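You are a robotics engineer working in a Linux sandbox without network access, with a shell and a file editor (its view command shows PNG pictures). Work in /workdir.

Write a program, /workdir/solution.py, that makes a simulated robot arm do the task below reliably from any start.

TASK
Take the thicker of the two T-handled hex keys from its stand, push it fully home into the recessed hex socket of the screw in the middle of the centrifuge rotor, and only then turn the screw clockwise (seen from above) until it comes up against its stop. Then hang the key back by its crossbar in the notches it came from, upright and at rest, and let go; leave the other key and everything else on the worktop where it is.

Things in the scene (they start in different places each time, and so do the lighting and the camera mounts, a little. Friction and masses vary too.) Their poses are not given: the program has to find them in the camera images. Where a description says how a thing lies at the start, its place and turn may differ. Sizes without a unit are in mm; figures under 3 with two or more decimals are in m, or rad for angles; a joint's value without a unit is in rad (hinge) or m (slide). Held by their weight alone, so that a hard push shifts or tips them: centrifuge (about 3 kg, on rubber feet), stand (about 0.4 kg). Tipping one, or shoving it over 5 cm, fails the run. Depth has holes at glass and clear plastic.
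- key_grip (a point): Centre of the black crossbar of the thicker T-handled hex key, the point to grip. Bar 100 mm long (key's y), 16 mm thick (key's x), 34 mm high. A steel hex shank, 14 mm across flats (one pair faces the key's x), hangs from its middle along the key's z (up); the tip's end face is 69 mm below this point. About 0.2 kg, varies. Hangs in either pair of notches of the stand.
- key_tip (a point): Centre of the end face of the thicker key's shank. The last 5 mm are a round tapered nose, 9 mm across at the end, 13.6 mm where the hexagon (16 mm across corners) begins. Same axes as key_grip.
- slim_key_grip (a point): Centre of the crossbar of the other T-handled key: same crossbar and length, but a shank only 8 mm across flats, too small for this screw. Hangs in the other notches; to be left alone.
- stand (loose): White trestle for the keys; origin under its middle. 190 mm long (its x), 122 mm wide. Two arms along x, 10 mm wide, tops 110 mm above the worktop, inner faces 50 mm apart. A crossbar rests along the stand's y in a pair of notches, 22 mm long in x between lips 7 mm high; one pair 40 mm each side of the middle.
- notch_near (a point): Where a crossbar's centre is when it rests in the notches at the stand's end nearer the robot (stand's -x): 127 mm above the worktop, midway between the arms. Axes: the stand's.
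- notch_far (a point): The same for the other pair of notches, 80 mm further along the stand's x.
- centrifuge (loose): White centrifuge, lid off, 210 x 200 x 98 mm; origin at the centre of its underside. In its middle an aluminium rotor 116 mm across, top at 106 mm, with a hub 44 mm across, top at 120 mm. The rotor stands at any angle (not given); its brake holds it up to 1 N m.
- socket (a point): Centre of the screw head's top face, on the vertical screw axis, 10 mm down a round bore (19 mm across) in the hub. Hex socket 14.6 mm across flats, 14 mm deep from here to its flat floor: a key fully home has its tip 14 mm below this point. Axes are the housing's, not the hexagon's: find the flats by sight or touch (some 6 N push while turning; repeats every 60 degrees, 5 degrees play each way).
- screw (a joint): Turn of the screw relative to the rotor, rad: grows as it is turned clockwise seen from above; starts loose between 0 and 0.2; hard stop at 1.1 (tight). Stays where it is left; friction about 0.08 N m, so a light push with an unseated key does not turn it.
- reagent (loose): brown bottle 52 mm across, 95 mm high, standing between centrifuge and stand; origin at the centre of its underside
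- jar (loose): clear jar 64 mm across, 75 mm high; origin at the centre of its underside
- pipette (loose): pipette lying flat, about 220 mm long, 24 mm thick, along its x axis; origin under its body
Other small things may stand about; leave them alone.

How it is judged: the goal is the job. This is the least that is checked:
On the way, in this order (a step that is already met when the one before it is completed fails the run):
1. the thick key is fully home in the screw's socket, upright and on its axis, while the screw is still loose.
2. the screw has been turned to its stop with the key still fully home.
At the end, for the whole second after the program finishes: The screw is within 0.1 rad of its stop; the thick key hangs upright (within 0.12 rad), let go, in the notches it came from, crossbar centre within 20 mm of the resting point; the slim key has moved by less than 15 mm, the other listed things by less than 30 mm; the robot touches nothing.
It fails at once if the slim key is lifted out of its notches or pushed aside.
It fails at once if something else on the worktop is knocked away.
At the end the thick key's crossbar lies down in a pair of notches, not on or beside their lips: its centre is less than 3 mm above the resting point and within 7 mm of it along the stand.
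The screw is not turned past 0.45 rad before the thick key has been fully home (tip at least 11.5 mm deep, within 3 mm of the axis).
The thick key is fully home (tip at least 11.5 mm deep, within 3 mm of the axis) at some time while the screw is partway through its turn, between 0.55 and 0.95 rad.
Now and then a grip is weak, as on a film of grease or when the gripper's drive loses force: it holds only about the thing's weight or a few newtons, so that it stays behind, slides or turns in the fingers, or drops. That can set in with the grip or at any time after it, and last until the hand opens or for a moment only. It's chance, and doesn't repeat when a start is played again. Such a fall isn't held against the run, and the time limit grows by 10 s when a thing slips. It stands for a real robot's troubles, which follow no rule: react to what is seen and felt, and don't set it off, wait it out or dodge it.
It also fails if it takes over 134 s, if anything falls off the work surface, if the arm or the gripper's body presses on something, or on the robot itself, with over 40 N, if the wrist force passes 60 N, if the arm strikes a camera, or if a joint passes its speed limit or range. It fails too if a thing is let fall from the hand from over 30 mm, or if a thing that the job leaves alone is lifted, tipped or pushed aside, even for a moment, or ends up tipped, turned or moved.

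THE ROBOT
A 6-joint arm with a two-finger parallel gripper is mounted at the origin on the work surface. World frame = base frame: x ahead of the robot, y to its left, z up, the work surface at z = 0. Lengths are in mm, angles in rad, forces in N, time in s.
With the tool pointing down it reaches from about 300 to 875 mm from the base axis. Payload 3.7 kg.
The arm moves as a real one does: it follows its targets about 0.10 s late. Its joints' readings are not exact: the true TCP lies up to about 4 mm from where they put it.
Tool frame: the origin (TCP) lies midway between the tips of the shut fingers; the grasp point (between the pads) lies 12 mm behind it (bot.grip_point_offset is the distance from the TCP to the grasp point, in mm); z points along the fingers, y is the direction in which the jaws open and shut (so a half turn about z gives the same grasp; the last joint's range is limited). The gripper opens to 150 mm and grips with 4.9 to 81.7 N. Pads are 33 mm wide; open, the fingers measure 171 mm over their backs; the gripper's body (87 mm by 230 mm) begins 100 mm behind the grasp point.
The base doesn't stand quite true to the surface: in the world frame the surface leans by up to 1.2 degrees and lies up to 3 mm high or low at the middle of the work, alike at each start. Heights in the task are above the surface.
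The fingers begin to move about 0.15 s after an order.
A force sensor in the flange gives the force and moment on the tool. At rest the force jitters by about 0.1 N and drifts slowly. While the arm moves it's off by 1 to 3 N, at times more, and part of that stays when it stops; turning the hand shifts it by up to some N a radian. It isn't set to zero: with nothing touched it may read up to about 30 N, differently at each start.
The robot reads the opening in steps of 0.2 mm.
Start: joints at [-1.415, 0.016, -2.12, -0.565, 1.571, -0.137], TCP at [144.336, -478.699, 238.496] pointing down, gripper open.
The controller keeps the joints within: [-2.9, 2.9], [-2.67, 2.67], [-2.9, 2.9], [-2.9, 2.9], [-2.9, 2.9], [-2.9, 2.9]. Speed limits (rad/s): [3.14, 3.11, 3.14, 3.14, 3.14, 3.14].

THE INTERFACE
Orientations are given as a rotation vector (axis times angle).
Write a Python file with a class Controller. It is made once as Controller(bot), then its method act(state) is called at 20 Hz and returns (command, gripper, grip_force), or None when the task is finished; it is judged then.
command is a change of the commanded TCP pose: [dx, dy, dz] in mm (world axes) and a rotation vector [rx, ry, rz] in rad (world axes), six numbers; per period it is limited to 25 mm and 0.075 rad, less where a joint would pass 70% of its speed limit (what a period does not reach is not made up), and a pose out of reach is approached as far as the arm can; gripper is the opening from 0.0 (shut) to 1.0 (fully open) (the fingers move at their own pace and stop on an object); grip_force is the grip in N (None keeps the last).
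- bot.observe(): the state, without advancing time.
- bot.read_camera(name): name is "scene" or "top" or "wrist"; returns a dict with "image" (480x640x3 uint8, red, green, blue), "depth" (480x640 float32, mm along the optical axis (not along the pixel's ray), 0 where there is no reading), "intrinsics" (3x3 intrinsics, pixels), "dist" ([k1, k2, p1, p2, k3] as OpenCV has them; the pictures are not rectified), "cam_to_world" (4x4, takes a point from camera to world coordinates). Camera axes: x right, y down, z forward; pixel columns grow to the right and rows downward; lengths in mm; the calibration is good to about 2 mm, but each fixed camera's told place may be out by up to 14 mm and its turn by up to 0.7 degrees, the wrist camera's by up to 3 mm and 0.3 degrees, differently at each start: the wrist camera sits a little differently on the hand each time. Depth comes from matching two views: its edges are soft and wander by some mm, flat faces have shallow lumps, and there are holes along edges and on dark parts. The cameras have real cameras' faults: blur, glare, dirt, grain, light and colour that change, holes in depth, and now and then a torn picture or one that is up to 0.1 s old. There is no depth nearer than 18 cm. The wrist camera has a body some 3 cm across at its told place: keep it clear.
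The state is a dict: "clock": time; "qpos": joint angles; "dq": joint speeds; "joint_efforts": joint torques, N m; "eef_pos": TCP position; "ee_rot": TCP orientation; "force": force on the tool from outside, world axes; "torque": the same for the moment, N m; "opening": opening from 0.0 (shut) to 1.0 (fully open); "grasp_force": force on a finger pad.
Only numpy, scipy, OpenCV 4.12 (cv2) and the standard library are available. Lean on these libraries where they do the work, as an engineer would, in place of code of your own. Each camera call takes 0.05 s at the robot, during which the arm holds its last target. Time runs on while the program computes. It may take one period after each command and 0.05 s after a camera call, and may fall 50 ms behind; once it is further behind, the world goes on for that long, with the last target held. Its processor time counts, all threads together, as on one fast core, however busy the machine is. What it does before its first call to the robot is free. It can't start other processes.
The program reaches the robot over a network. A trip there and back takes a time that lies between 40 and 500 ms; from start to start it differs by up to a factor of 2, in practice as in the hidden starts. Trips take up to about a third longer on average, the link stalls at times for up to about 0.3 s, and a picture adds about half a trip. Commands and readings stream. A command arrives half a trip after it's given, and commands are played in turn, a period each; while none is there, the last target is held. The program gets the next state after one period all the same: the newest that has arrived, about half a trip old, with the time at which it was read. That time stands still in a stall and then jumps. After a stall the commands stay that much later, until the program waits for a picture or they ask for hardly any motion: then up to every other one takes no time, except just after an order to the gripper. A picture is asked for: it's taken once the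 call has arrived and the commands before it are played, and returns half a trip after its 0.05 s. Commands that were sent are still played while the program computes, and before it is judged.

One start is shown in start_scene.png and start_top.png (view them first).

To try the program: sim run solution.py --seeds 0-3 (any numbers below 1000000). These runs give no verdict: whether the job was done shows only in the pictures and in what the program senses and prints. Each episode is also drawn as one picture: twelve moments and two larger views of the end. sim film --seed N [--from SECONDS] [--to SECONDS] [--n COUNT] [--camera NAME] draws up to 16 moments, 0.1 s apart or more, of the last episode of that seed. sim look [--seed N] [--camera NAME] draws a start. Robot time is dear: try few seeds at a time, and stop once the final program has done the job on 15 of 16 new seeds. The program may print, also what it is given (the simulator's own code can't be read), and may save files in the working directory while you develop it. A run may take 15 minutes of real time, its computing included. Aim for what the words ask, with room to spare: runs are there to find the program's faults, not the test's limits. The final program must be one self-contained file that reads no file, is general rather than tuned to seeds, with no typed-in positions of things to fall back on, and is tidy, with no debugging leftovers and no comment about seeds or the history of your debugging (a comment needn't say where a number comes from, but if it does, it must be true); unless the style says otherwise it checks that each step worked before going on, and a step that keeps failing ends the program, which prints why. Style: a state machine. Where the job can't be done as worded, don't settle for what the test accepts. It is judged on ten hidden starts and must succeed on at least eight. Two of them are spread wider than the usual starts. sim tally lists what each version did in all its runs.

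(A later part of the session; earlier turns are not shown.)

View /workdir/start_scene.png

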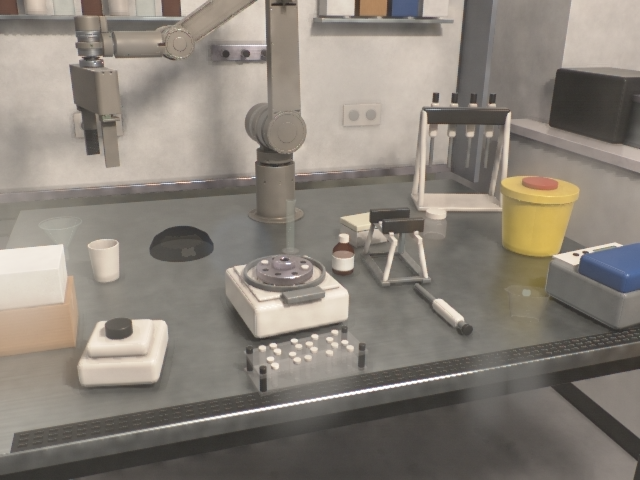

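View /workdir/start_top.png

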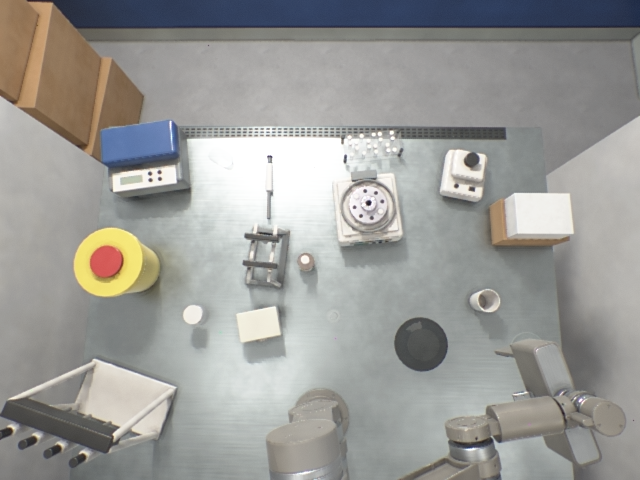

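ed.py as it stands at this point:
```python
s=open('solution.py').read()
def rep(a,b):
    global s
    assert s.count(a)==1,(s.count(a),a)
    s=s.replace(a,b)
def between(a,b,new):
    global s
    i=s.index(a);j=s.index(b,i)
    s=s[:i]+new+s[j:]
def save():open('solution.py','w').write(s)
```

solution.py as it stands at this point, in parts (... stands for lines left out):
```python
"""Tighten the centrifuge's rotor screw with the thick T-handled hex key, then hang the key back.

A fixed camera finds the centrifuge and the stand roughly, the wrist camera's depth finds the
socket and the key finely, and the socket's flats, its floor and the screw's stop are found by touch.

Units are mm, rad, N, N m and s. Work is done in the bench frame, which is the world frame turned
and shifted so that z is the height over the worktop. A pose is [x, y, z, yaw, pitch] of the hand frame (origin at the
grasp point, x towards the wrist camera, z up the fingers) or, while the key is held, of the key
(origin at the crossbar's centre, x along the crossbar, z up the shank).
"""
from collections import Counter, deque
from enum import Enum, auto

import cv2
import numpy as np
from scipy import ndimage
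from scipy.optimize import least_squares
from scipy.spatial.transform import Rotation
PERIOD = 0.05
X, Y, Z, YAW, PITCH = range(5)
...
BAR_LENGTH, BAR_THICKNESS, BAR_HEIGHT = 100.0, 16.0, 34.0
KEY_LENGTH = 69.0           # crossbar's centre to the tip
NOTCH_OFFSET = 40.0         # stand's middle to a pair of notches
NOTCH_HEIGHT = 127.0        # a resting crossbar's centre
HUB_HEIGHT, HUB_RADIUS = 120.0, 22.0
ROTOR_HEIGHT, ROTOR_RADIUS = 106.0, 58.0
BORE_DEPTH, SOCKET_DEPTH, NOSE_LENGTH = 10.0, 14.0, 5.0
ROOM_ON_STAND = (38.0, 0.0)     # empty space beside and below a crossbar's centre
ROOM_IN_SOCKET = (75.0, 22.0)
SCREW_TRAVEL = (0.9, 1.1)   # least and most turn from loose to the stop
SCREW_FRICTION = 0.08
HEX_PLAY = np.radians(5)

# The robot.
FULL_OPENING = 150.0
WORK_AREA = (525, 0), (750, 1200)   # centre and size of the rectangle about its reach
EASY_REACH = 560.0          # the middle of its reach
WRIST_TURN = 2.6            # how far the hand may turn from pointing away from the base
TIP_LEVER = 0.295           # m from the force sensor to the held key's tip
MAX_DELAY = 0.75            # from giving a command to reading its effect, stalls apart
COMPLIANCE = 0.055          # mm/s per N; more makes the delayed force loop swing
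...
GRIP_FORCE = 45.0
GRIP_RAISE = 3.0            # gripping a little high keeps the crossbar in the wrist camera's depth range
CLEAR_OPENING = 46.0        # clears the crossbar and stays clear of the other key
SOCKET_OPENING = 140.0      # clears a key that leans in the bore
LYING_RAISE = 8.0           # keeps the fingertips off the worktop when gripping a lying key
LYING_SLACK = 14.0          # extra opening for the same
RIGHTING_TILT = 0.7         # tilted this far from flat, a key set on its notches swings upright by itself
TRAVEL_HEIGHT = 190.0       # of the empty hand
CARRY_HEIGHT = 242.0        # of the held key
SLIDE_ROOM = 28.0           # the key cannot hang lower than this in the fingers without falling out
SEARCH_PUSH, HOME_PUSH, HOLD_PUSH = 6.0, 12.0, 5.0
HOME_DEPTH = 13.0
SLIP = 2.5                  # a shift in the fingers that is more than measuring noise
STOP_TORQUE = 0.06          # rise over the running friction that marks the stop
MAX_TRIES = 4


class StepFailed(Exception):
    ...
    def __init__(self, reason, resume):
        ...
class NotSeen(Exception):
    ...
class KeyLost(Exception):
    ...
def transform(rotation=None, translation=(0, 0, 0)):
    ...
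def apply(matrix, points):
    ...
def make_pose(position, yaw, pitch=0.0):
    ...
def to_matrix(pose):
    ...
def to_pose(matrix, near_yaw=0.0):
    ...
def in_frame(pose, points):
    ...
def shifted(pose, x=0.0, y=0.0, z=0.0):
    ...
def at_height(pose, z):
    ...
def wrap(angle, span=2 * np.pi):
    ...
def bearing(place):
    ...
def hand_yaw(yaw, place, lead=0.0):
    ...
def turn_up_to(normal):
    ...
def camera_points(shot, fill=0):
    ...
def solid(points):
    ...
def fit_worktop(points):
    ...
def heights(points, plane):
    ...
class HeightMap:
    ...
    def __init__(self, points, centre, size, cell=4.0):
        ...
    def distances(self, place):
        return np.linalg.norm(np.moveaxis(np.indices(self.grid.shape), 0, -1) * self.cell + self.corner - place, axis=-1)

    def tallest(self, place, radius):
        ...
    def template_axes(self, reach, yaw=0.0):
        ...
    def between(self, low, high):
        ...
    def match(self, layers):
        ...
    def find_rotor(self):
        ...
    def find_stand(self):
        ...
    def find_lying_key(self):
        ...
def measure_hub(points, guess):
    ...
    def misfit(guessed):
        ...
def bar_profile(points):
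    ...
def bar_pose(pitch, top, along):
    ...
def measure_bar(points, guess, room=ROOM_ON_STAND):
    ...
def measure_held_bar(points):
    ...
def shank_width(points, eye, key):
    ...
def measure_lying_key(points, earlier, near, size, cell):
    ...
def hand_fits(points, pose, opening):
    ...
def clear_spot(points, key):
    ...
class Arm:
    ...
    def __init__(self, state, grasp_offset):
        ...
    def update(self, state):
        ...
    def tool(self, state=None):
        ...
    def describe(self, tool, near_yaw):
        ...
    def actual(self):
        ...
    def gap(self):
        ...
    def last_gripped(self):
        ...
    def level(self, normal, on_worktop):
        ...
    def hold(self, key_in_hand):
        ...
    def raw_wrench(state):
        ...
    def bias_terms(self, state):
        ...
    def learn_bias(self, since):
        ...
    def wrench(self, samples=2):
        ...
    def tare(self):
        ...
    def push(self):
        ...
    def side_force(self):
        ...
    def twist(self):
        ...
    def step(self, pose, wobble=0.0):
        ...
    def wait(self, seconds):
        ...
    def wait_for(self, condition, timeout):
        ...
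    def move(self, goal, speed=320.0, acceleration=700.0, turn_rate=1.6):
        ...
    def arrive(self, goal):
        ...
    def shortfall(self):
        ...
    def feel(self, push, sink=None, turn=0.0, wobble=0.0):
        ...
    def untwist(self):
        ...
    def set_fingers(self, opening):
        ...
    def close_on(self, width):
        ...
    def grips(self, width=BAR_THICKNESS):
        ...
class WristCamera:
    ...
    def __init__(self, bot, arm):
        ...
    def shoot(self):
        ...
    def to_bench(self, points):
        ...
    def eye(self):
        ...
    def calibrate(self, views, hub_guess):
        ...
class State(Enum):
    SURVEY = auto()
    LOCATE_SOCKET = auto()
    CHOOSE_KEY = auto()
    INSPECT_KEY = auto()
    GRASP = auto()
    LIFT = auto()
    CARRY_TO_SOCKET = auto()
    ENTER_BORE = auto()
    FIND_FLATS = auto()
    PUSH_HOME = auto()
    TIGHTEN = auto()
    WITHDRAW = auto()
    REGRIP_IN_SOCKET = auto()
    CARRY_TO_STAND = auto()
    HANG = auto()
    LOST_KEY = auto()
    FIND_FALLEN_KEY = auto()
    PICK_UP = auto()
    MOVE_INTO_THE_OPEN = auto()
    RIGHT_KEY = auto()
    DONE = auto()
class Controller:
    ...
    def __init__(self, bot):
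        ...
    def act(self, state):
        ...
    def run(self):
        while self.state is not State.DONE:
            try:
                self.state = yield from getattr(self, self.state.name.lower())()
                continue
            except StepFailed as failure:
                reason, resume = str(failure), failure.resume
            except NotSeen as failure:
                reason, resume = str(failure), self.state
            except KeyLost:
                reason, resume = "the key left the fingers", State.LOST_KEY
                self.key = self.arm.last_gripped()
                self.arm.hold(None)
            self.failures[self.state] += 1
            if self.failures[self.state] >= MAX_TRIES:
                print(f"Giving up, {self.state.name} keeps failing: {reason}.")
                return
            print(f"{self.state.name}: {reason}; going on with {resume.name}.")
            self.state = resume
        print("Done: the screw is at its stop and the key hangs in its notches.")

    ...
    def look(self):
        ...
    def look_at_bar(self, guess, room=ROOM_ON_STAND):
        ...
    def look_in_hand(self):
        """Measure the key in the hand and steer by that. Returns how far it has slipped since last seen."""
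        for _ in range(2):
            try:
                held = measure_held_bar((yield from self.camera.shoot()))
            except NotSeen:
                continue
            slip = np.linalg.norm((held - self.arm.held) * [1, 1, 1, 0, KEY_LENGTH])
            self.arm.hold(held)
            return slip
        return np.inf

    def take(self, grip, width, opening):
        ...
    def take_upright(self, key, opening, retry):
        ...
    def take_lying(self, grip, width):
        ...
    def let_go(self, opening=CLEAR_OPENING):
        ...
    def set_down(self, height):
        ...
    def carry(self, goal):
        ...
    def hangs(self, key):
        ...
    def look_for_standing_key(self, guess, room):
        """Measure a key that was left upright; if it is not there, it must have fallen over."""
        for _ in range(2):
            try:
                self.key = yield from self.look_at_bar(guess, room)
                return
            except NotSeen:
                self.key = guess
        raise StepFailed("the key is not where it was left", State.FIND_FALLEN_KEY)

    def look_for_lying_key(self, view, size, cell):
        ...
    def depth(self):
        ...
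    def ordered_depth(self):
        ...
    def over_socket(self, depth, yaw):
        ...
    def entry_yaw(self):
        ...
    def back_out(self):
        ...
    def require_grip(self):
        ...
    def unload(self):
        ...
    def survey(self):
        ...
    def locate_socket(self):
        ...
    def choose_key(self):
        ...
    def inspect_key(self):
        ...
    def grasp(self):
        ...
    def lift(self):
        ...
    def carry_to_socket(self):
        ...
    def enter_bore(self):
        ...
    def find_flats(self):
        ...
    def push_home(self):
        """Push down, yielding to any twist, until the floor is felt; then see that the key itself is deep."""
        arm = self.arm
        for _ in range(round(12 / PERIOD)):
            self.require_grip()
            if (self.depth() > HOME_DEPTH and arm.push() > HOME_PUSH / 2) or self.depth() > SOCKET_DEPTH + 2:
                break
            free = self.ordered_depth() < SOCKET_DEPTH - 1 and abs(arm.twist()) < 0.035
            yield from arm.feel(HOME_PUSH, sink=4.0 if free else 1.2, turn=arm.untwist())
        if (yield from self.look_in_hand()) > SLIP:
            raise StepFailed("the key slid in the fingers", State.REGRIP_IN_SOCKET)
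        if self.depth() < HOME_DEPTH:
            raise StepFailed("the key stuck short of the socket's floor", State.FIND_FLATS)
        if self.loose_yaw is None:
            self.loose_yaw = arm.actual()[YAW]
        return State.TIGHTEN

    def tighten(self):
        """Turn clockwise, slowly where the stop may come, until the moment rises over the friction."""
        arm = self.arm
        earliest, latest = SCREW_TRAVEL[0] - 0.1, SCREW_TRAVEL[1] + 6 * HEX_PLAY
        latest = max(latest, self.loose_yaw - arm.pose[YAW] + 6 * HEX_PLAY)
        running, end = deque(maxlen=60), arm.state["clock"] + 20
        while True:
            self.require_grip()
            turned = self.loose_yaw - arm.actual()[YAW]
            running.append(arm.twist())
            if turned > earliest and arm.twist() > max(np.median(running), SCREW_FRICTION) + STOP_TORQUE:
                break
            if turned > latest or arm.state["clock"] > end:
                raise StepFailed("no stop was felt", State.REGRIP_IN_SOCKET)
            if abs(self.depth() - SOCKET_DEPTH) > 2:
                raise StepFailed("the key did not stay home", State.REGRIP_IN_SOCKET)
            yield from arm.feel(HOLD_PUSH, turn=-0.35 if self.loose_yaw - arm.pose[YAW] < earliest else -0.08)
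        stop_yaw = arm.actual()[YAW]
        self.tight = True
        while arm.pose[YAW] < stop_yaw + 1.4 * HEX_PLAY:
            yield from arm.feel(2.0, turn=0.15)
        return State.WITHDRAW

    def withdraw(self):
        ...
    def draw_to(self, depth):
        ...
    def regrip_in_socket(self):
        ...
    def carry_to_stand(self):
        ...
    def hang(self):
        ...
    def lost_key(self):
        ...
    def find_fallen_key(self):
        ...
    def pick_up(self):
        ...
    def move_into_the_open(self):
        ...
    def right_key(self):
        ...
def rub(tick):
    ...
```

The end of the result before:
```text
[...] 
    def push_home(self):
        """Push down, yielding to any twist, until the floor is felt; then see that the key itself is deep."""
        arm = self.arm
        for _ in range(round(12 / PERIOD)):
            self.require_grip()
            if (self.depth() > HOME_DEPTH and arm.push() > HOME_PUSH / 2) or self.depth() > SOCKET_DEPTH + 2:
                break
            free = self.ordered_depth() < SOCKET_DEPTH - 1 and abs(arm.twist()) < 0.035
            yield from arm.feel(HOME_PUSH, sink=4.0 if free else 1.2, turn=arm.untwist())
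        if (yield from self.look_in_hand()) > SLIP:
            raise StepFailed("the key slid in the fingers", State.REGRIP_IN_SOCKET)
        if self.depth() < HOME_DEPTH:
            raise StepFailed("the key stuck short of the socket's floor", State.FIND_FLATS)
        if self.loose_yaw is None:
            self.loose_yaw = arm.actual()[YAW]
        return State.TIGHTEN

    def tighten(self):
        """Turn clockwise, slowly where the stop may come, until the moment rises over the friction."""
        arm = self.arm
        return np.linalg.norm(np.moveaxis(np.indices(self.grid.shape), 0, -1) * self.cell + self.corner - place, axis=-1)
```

```bash
cd /workdir; python3 - <<'E'
from ed import *
between("Units are mm",'"""\nfrom',"""Units are mm, rad, N, N m and s. Work is done in the bench frame, which is the world frame turned
and shifted so that z is the height over the worktop. A pose is [x, y, z, yaw, pitch] of the hand
frame (origin at the grasp point, x towards the wrist camera, z up the fingers) or, while the key is
held, of the key (origin at the crossbar's centre, x along the crossbar, z up the shank).
""")
r="ROOM_ON_STAND = (38.0, 0.0)     # empty space beside and below a crossbar's centre\nROOM_IN_SOCKET = (75.0, 22.0)\n"
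rep(r,"")
rep("SEARCH_PUSH, HOME_PUSH, HOLD_PUSH = ","ROOM_ON_STAND = 38.0, 0.0   # how far beside and below its expected centre a crossbar is looked for\nROOM_IN_SOCKET = 75.0, 22.0\nSEARCH_PUSH, HOME_PUSH, HOLD_PUSH = ")
rep("HOME_DEPTH = 13.0","HOME_DEPTH = 13.0           # least depth of the tip that counts as home")
rep("        return np.linalg.norm(np.moveaxis(np.indices(self.grid.shape), 0, -1) * self.cell + self.corner - place, axis=-1)","        cells = np.moveaxis(np.indices(self.grid.shape), 0, -1)\n        return np.linalg.norm(self.corner + self.cell * cells - place, axis=-1)")
rep("""        print("Done: the screw is at its stop and the key hangs in its notches.")""","""        x, y, z = in_frame(self.rest, self.key[:3])
        print(f"Done: the key hangs {np.hypot(x, y):.1f} mm beside and {z:.1f} mm above where it came from.")""")
rep("""            self.loose_yaw = arm.actual()[YAW]
""","""            self.loose_yaw = arm.actual()[YAW]
        print(f"The key is home, {self.depth():.1f} mm deep.")
""")
rep("""        self.tight = True
""","""        self.tight = True
        print(f"The screw is at its stop after {turned:.2f} rad, with the key {self.depth():.1f} mm deep.")
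""")
rep("""        for _ in range(2):
            try:
                held =""","""        for _ in range(2):
            try:
                held =""")
rep('''"""Measure the key in the hand and steer by that. Returns how far it has slipped since last seen."""''','''"""Measure the key in the hand and steer by that. Returns how far it has slipped (inf if unseen)."""''')
save()
E
python3 -m pyflakes solution.py 2>&1 | head; awk 'length>120' solution.py; sed -n '900,1100p' solution.py; sim run solution.py --seeds 1000-1007 | sed 's/(forces.*limit)//' | grep -v printed
```

```text

    def tighten(self):
        """Turn clockwise, slowly where the stop may come, until the moment rises over the friction."""
        arm = self.arm
        earliest, latest = SCREW_TRAVEL[0] - 0.1, SCREW_TRAVEL[1] + 6 * HEX_PLAY
        latest = max(latest, self.loose_yaw - arm.pose[YAW] + 6 * HEX_PLAY)
        running, end = deque(maxlen=60), arm.state["clock"] + 20
        while True:
            self.require_grip()
            turned = self.loose_yaw - arm.actual()[YAW]
            running.append(arm.twist())
            if turned > earliest and arm.twist() > max(np.median(running), SCREW_FRICTION) + STOP_TORQUE:
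                break
            if turned > latest or arm.state["clock"] > end:
                raise StepFailed("no stop was felt", State.REGRIP_IN_SOCKET)
            if abs(self.depth() - SOCKET_DEPTH) > 2:
                raise StepFailed("the key did not stay home", State.REGRIP_IN_SOCKET)
            yield from arm.feel(HOLD_PUSH, turn=-0.35 if self.loose_yaw - arm.pose[YAW] < earliest else -0.08)
        stop_yaw = arm.actual()[YAW]
        self.tight = True
        print(f"The screw is at its stop after {turned:.2f} rad, with the key {self.depth():.1f} mm deep.")
        while arm.pose[YAW] < stop_yaw + 1.4 * HEX_PLAY:
            yield from arm.feel(2.0, turn=0.15)
        return State.WITHDRAW

    def withdraw(self):
        """Draw the key slowly out of the socket, seeing half-way that it comes along."""
        arm = self.arm
        yield from self.draw_to(NOSE_LENGTH + 2)
        if (yield from self.look_in_hand()) > SLIP or not arm.grips():
            raise StepFailed("the key stayed behind", State.REGRIP_IN_SOCKET)
        yield from self.draw_to(2.0)
        yield from arm.move(shifted(arm.pose, z=BORE_DEPTH + 6), acceleration=150)
        return State.CARRY_TO_STAND

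    def draw_to(self, depth):
        arm = self.arm
        end = arm.state["clock"] + 8
        while self.ordered_depth() > depth:
            if arm.state["clock"] > end:
                raise StepFailed("the key is stuck in the socket", State.REGRIP_IN_SOCKET)
            yield from arm.feel(-16.0, sink=-5.0)

    def regrip_in_socket(self):
        """Let the key stand in the socket and take a fresh grip."""
        arm = self.arm
        guess = self.over_socket(SOCKET_DEPTH - 4, arm.pose[YAW])
        if arm.holding:
            yield from self.unload()
            yield from self.let_go()
        yield from self.look_for_standing_key(guess, ROOM_IN_SOCKET)
        # The jaws close about the socket's axis and so raise a key that leans their way.
        lean = in_frame(self.key, self.socket)[Y]
        key = shifted(self.key, y=lean, z=KEY_LENGTH - np.sqrt(max(KEY_LENGTH ** 2 - lean ** 2, 0)))
        yield from self.take_upright(key, SOCKET_OPENING, State.REGRIP_IN_SOCKET)
        yield from self.look_in_hand()
        tip = apply(to_matrix(arm.pose), np.array([0, 0, -KEY_LENGTH]))
        depth = self.socket[Z] - tip[Z]
        if depth < NOSE_LENGTH - 2:
            yield from arm.move(make_pose(tip + [0, 0, KEY_LENGTH + 2], arm.pose[YAW]), speed=20)
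            yield from self.back_out()
            return State.CARRY_TO_STAND if self.tight else State.ENTER_BORE
        yield from arm.move(self.over_socket(depth, arm.pose[YAW]), speed=12)
        if self.tight:
            return State.WITHDRAW
        return State.PUSH_HOME if depth > NOSE_LENGTH + 2.5 else State.FIND_FLATS

    def carry_to_stand(self):
        yield from self.carry(shifted(self.rest, z=SLIDE_ROOM + 4))
        return State.HANG

    def hang(self):
        """Lower the crossbar into its notches by touch and let go."""
        arm = self.arm
        yield from self.look_in_hand()
        yield from arm.tare()
        aside = (0.0, 3.0, -3.0, 6.0)[self.failures[self.state]]
        yield from arm.move(shifted(self.rest, y=aside, z=10), acceleration=300)
        yield from self.set_down(self.rest[Z])
        if arm.actual()[Z] > self.rest[Z] + 3:
            yield from self.look_in_hand()
        if arm.actual()[Z] > self.rest[Z] + 3:
            yield from arm.move(shifted(arm.pose, z=12), speed=40)
            raise StepFailed("the crossbar landed beside its notches", State.HANG)
        yield from self.let_go()
        return State.INSPECT_KEY

    def lost_key(self):
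        """A key lost over the socket or the notches most likely stands there; elsewhere it has fallen over."""
        yield from self.let_go()
        for place, resume in ((self.socket, State.REGRIP_IN_SOCKET), (self.rest, State.INSPECT_KEY)):
            if np.linalg.norm(self.key[:2] - place[:2]) < 25:
                return resume
        return State.FIND_FALLEN_KEY

    def find_fallen_key(self):
        self.arm.opening = FULL_OPENING
        yaw = bearing(self.key) + (1.2, -1.2, 0.0, 1.8)[self.failures[self.state]]
        yield from self.look_for_lying_key(shifted(make_pose([*self.key[:2], 240], yaw), -150), 600, 4.0)
        return State.PICK_UP

    def pick_up(self):
        """Look closely at the lying key and take it by the crossbar's ends, if the hand fits there."""
        yaw = hand_yaw(self.arm.pose[YAW], self.key, 0.0)
        view = shifted(make_pose([*self.key[:2], TRAVEL_HEIGHT], yaw), -self.camera.eye()[X] - 40)
        self.surroundings = yield from self.look_for_lying_key(view, 200, 2.0)
        turn = wrap(self.key[YAW] - bearing(self.key))
        grip = make_pose(self.key[:3] + [0, 0, LYING_RAISE], bearing(self.key) + turn)
        if abs(turn) > WRIST_TURN or not hand_fits(self.surroundings, grip, BAR_LENGTH + LYING_SLACK):
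            raise StepFailed("the hand cannot get at the crossbar's ends", State.MOVE_INTO_THE_OPEN)
        yield from self.take_lying(grip, BAR_LENGTH)
        return State.RIGHT_KEY

    def move_into_the_open(self):
        """Take the key across its crossbar, beside the shank, and lay it where the hand can get at it."""
        arm, key = self.arm, self.key
        key[PITCH] = 0.0        # the jaws will level it
        yaw = hand_yaw(key[YAW] + np.pi / 2, key)
        grips = [make_pose(shifted(key, y=y, z=LYING_RAISE)[:3], yaw) for y in (-30, 30)]
        grips = [grip for grip in grips if hand_fits(self.surroundings, grip, BAR_HEIGHT + LYING_SLACK)]
        spot = clear_spot(self.surroundings, key)
        if spot is None or not grips:
            raise StepFailed("the fallen key is hemmed in", State.FIND_FALLEN_KEY)
        yield from self.take_lying(grips[0], BAR_HEIGHT)
        turn = wrap(arm.pose[YAW] - bearing(key))
        yaw = arm.pose[YAW] - turn + bearing(spot) - bearing(key) + np.clip(turn, -2.3, 2.3)
        self.key = make_pose([*spot, BAR_THICKNESS / 2], yaw)
        yield from self.carry(shifted(self.key, z=20))
        yield from arm.wait(MAX_DELAY)
        yield from arm.tare()
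        yield from self.set_down(self.key[Z])
        yield from self.let_go(BAR_HEIGHT + LYING_SLACK)
        arm.opening = FULL_OPENING
        return State.PICK_UP

    def right_key(self):
        """Set the key, tilted shank down, with its crossbar's lower edge in the notches and let it swing."""
        arm = self.arm
        level = make_pose(self.rest[:3], hand_yaw(self.rest[YAW] + np.pi / 2, self.rest))
        edge = Rotation.from_euler("y", RIGHTING_TILT).apply([BAR_HEIGHT / 2, 0, -BAR_THICKNESS / 2])
        goal = shifted(level, x=-5 - edge[X], z=-BAR_HEIGHT / 2 - edge[Z])
        goal[PITCH] = RIGHTING_TILT
        yield from self.carry(shifted(level, z=60))
        yield from arm.arrive(shifted(goal, z=18))
        yield from arm.tare()
        yield from self.set_down(goal[Z])
        yield from self.let_go(BAR_LENGTH + 2 * LYING_SLACK)
        yield from arm.move(at_height(level, TRAVEL_HEIGHT))
        return State.INSPECT_KEY


def rub(tick):
    """A small stroke to and fro through the axis, in a direction that keeps changing."""
    time = tick * PERIOD
    stroke = 1.4 * np.sin(2 * np.pi * 1.4 * time)
    return make_pose([stroke * np.cos(2.8 * time), stroke * np.sin(2.8 * time), 0], 0)
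seed 1000: ran (69.32 s, 0.47 s of it while the program computed)
  peaks : {'wrist_N': 10.97, 'joint_speed': 0.43}
    The key is home, 13.6 mm deep.
    The screw is at its stop after 1.32 rad, with the key 13.6 mm deep.
    Done: the key hangs 0.9 mm beside and 0.0 mm above where it came from.
seed 1001: ran (70.56 s, 0.42 s of it while the program computed)
  peaks : {'wrist_N': 10.54, 'joint_speed': 0.43}
    The key is home, 14.2 mm deep.
    The screw is at its stop after 1.28 rad, with the key 14.2 mm deep.
    Done: the key hangs 0.6 mm beside and 0.0 mm above where it came from.
seed 1002: ran (71.62 s, 0.38 s of it while the program computed)
  peaks : {'wrist_N': 11.33, 'joint_speed': 0.43}
    The key is home, 14.1 mm deep.
    The screw is at its stop after 1.38 rad, with the key 14.1 mm deep.
    Done: the key hangs 1.9 mm beside and -0.1 mm above where it came from.
seed 1003: ran (68.38 s, 0.44 s of it while the program computed)
  peaks : {'wrist_N': 14.87, 'joint_speed': 0.43}
    The key is home, 14.0 mm deep.
    The screw is at its stop after 1.12 rad, with the key 13.9 mm deep.
    Done: the key hangs 1.1 mm beside and -0.1 mm above where it came from.
seed 1004: ran (71.83 s, 0.39 s of it while the program computed)
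  peaks : {'wrist_N': 13.84, 'joint_speed': 0.43}
    The key is home, 14.0 mm deep.
    The screw is at its stop after 1.16 rad, with the key 14.0 mm deep.
    Done: the key hangs 1.3 mm beside and -0.0 mm above where it came from.
seed 1005: ran (66.96 s, 0.4 s of it while the program computed)
  peaks : {'wrist_N': 12.94, 'joint_speed': 0.43}
    The key is home, 14.0 mm deep.
    The screw is at its stop after 1.27 rad, with the key 13.9 mm deep.
    Done: the key hangs 1.8 mm beside and 0.0 mm above where it came from.
seed 1006: ran (68.96 s, 0.3 s of it while the program computed)
  peaks : {'wrist_N': 9.6, 'joint_speed': 0.43}
    The key is home, 13.7 mm deep.
    The screw is at its stop after 1.34 rad, with the key 13.4 mm deep.
    Done: the key hangs 0.7 mm beside and 0.0 mm above where it came from.
seed 1007: ran (68.74 s, 0.33 s of it while the program computed)
  peaks : {'wrist_N': 16.27, 'joint_speed': 0.43}
    The key is home, 14.1 mm deep.
    The screw is at its stop after 1.21 rad, with the key 14.0 mm deep.
    Done: the key hangs 1.2 mm beside and -0.1 mm above where it came from.
seed 1000 drawn, picture: /workdir/pics/film_68_1000.png
seed 1001 drawn, picture: /workdir/pics/film_68_1001.png
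seed 1002 drawn, picture: /workdir/pics/film_68_1002.png
seed 1003 drawn, picture: /workdir/pics/film_68_1003.png
seed 1004 drawn, picture: /workdir/pics/film_68_1004.png
seed 1005 drawn, picture: /workdir/pics/film_68_1005.png
seed 1006 drawn, picture: /workdir/pics/film_68_1006.png
seed 1007 drawn, picture: /workdir/pics/film_68_1007.png
8 run
```

```bash
cd /workdir; sim run solution.py --seeds 1008-1015 | sed 's/(forces.*limit)//' | grep -vE "printed|drawn"; sim tally | tail -25; python3 - <<'E'
import cv2,glob,numpy as np
ims=[]
for s in range(1000,1016):
    im=cv2.imread(glob.glob(f'pics/film_*_{s}.png')[0]);a=im[675:,:];ims.append(np.hstack([a[80:310,170:430],a[90:320,740:1070]]))
while len(ims)%3:ims.append(ims[0]*0)
cv2.imwrite('m.png',np.vstack([np.hstack(ims[i:i+3]) for i in range(0,len(ims),3)]))
E
```

View /workdir/m.png

View /workdir/pics/film_68_1002.png

```text
seed 1008: ran (72.59 s, 0.35 s of it while the program computed)
  peaks : {'wrist_N': 12.94, 'joint_speed': 0.43}
    The key is home, 14.4 mm deep.
    The screw is at its stop after 1.36 rad, with the key 14.3 mm deep.
    Done: the key hangs 0.7 mm beside and -0.0 mm above where it came from.
seed 1009: ran (68.51 s, 0.31 s of it while the program computed)
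  peaks : {'wrist_N': 11.94, 'joint_speed': 0.43}
    The key is home, 13.7 mm deep.
    The screw is at its stop after 1.35 rad, with the key 13.6 mm deep.
    Done: the key hangs 1.0 mm beside and 0.1 mm above where it came from.
seed 1010: ran (64.28 s, 0.3 s of it while the program computed)
  peaks : {'wrist_N': 14.67, 'joint_speed': 0.43}
    The key is home, 14.2 mm deep.
    The screw is at its stop after 1.20 rad, with the key 14.0 mm deep.
    Done: the key hangs 1.2 mm beside and 0.0 mm above where it came from.
seed 1011: ran (67.6 s, 0.22 s of it while the program computed)
  peaks : {'wrist_N': 12.0, 'joint_speed': 0.43}
    The key is home, 13.8 mm deep.
    The screw is at its stop after 1.30 rad, with the key 13.8 mm deep.
    Done: the key hangs 2.0 mm beside and 0.1 mm above where it came from.
seed 1012: ran (64.66 s, 0.32 s of it while the program computed)
  peaks : {'wrist_N': 14.98, 'joint_speed': 0.43}
    The key is home, 14.3 mm deep.
    The screw is at its stop after 1.22 rad, with the key 14.2 mm deep.
    Done: the key hangs 0.8 mm beside and -0.1 mm above where it came from.
seed 1013: ran (64.32 s, 0.28 s of it while the program computed)
  peaks : {'wrist_N': 9.85, 'joint_speed': 0.43}
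    The key is home, 13.9 mm deep.
    The screw is at its stop after 1.19 rad, with the key 13.7 mm deep.
    Done: the key hangs 1.1 mm beside and 0.0 mm above where it came from.
seed 1014: ran (66.18 s, 0.32 s of it while the program computed)
  peaks : {'wrist_N': 11.45, 'joint_speed': 0.43}
    The key is home, 13.9 mm deep.
    The screw is at its stop after 1.24 rad, with the key 13.8 mm deep.
    Done: the key hangs 0.5 mm beside and 0.1 mm above where it came from.
seed 1015: ran (76.43 s, 0.29 s of it while the program computed)
  peaks : {'wrist_N': 12.46, 'joint_speed': 0.43}
    The key is home, 14.1 mm deep.
    The screw is at its stop after 1.23 rad, with the key 14.0 mm deep.
    Done: the key hangs 1.3 mm beside and 0.0 mm above where it came from.
8 run
versions 1-8: 47 runs
version 9, dev_13.py: 1 runs, on seeds 13; peak wrist force 14 N, highest fall 0 mm, largest shift of a thing to be left alone 0 mm
version 10, dev_16.py: 1 runs, on seeds 16; peak wrist force 11 N, highest fall 0 mm, largest shift of a thing to be left alone 1 mm
version 11, dev_14.py: 1 runs, on seeds 14; peak wrist force 13 N, highest fall 1 mm, largest shift of a thing to be left alone 2 mm
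version 12, dev_15.py: 1 runs, on seeds 15; peak wrist force 10 N, highest fall 0 mm, largest shift of a thing to be left alone 1 mm
version 13, dev_17.py: 1 runs, on seeds 17; peak wrist force 10 N, highest fall 0 mm, largest shift of a thing to be left alone 1 mm
version 14, dev_18.py: 1 runs, on seeds 18; peak wrist force 56 N, highest fall 88 mm, largest shift of a thing to be left alone 100 mm
version 15, dev_21.py: 1 runs, on seeds 21; peak wrist force 15 N, highest fall 78 mm, largest shift of a thing to be left alone 270 mm
version 16, dev_22.py: 1 runs, on seeds 22; peak wrist force 13 N, highest fall 68 mm, largest shift of a thing to be left alone 1 mm
version 17, dev_15.py: 3 runs, on seeds 12,15,18; peak wrist force 34 N, highest fall 33 mm, largest shift of a thing to be left alone 2 mm
version 18, dev_19.py: 1 runs, on seeds 19; peak wrist force 17 N, highest fall 11 mm, largest shift of a thing to be left alone 2 mm
version 19, dev_23.py: 1 runs, on seeds 23; peak wrist force 10 N, highest fall 0 mm, largest shift of a thing to be left alone 1 mm
version 20, solution.py as it stands: 16 runs, on seeds 1000-1015; peak wrist force 16 N, highest fall 0 mm, largest shift of a thing to be left alone 2 mm
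```

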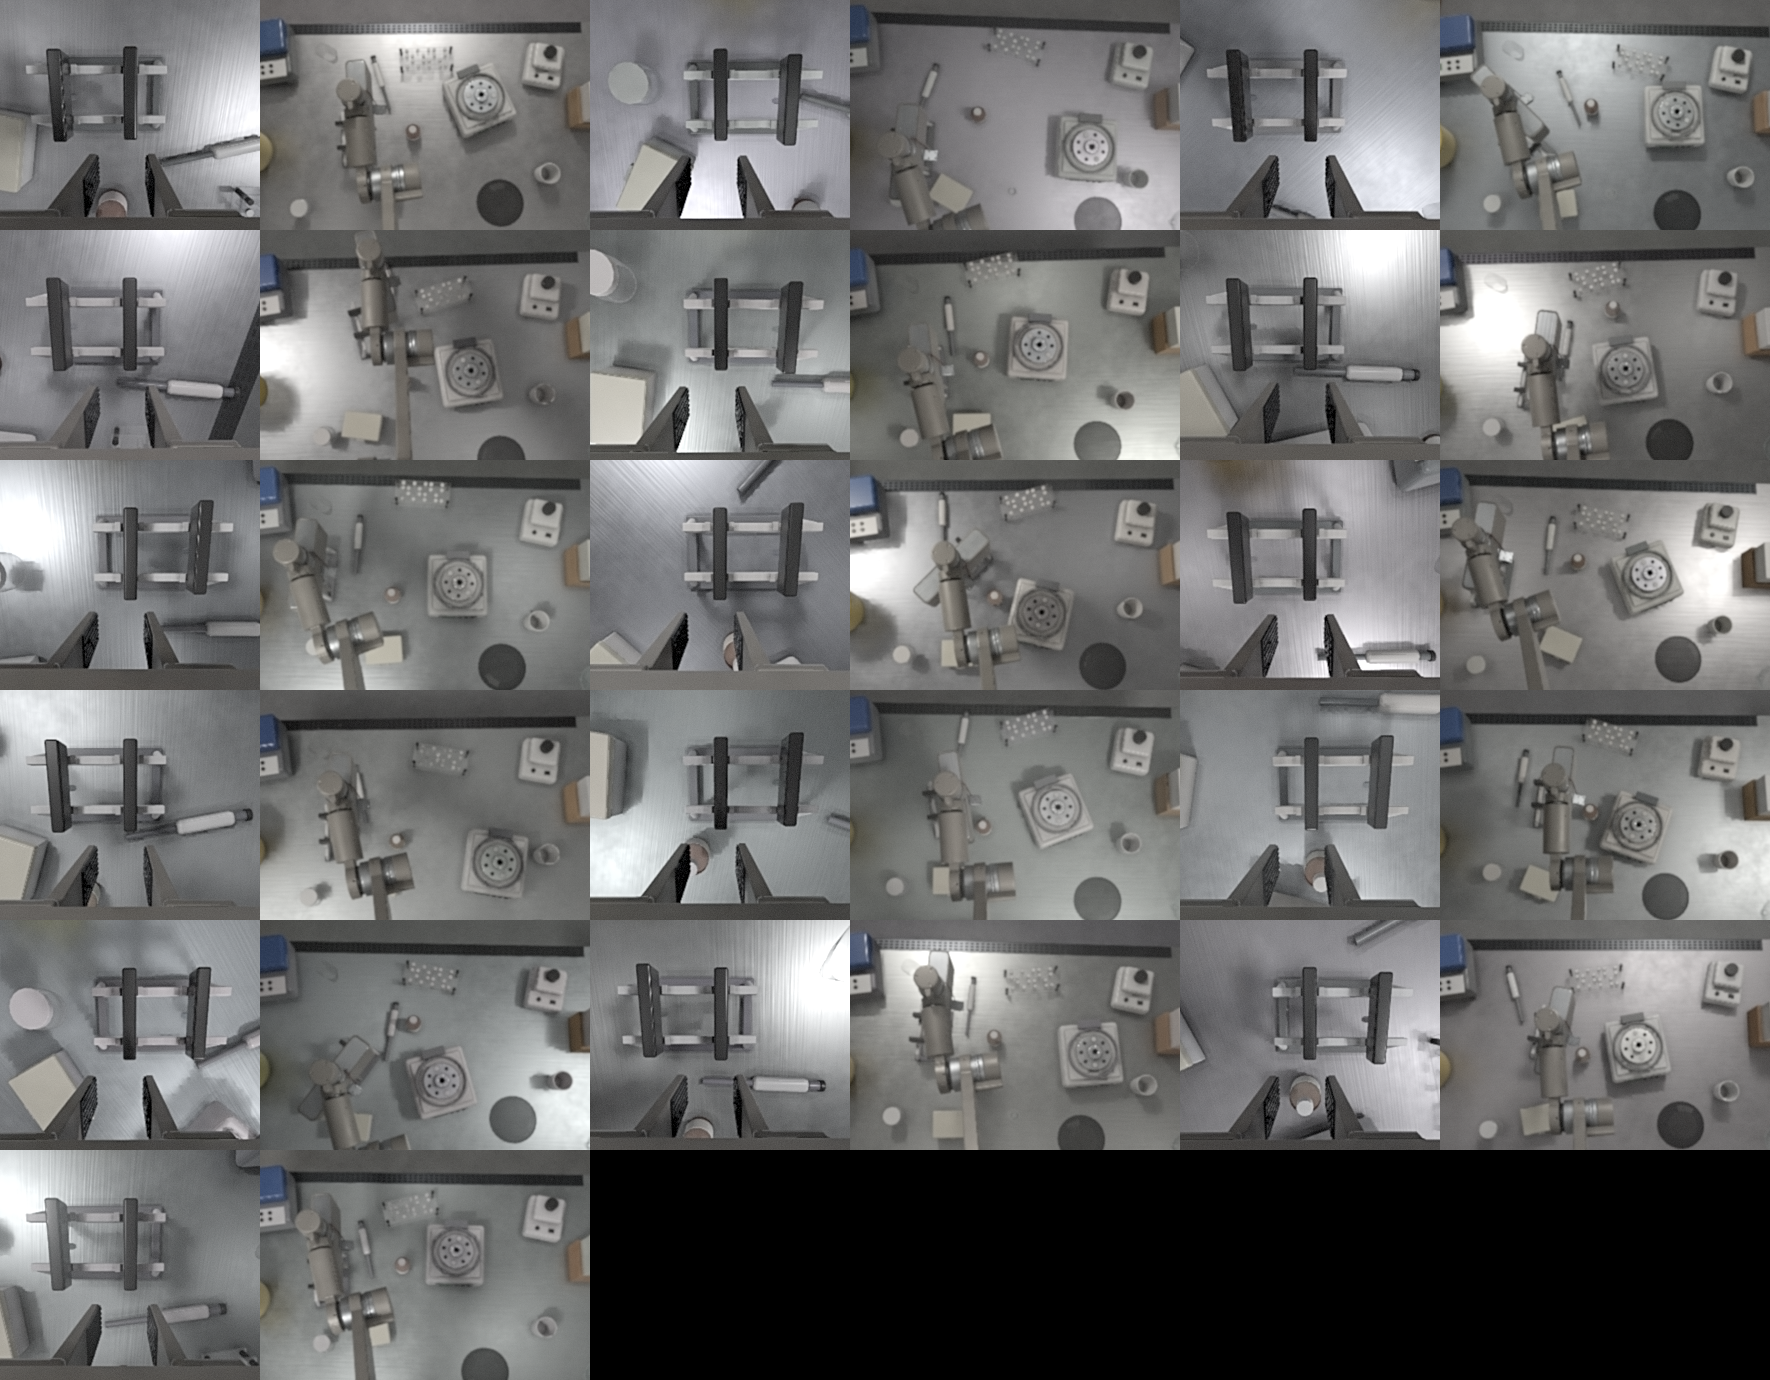

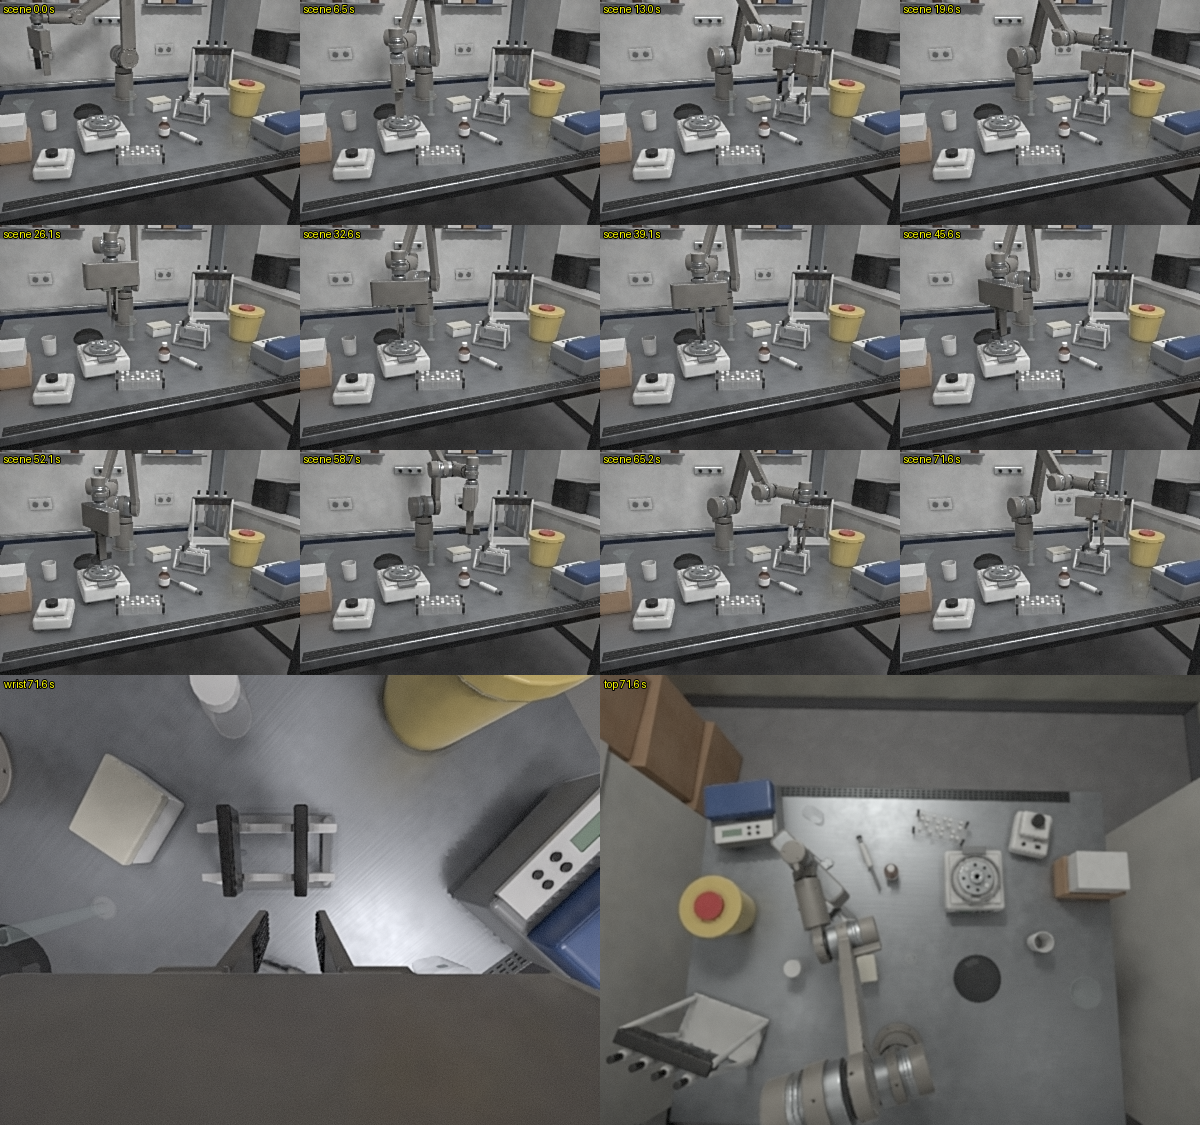

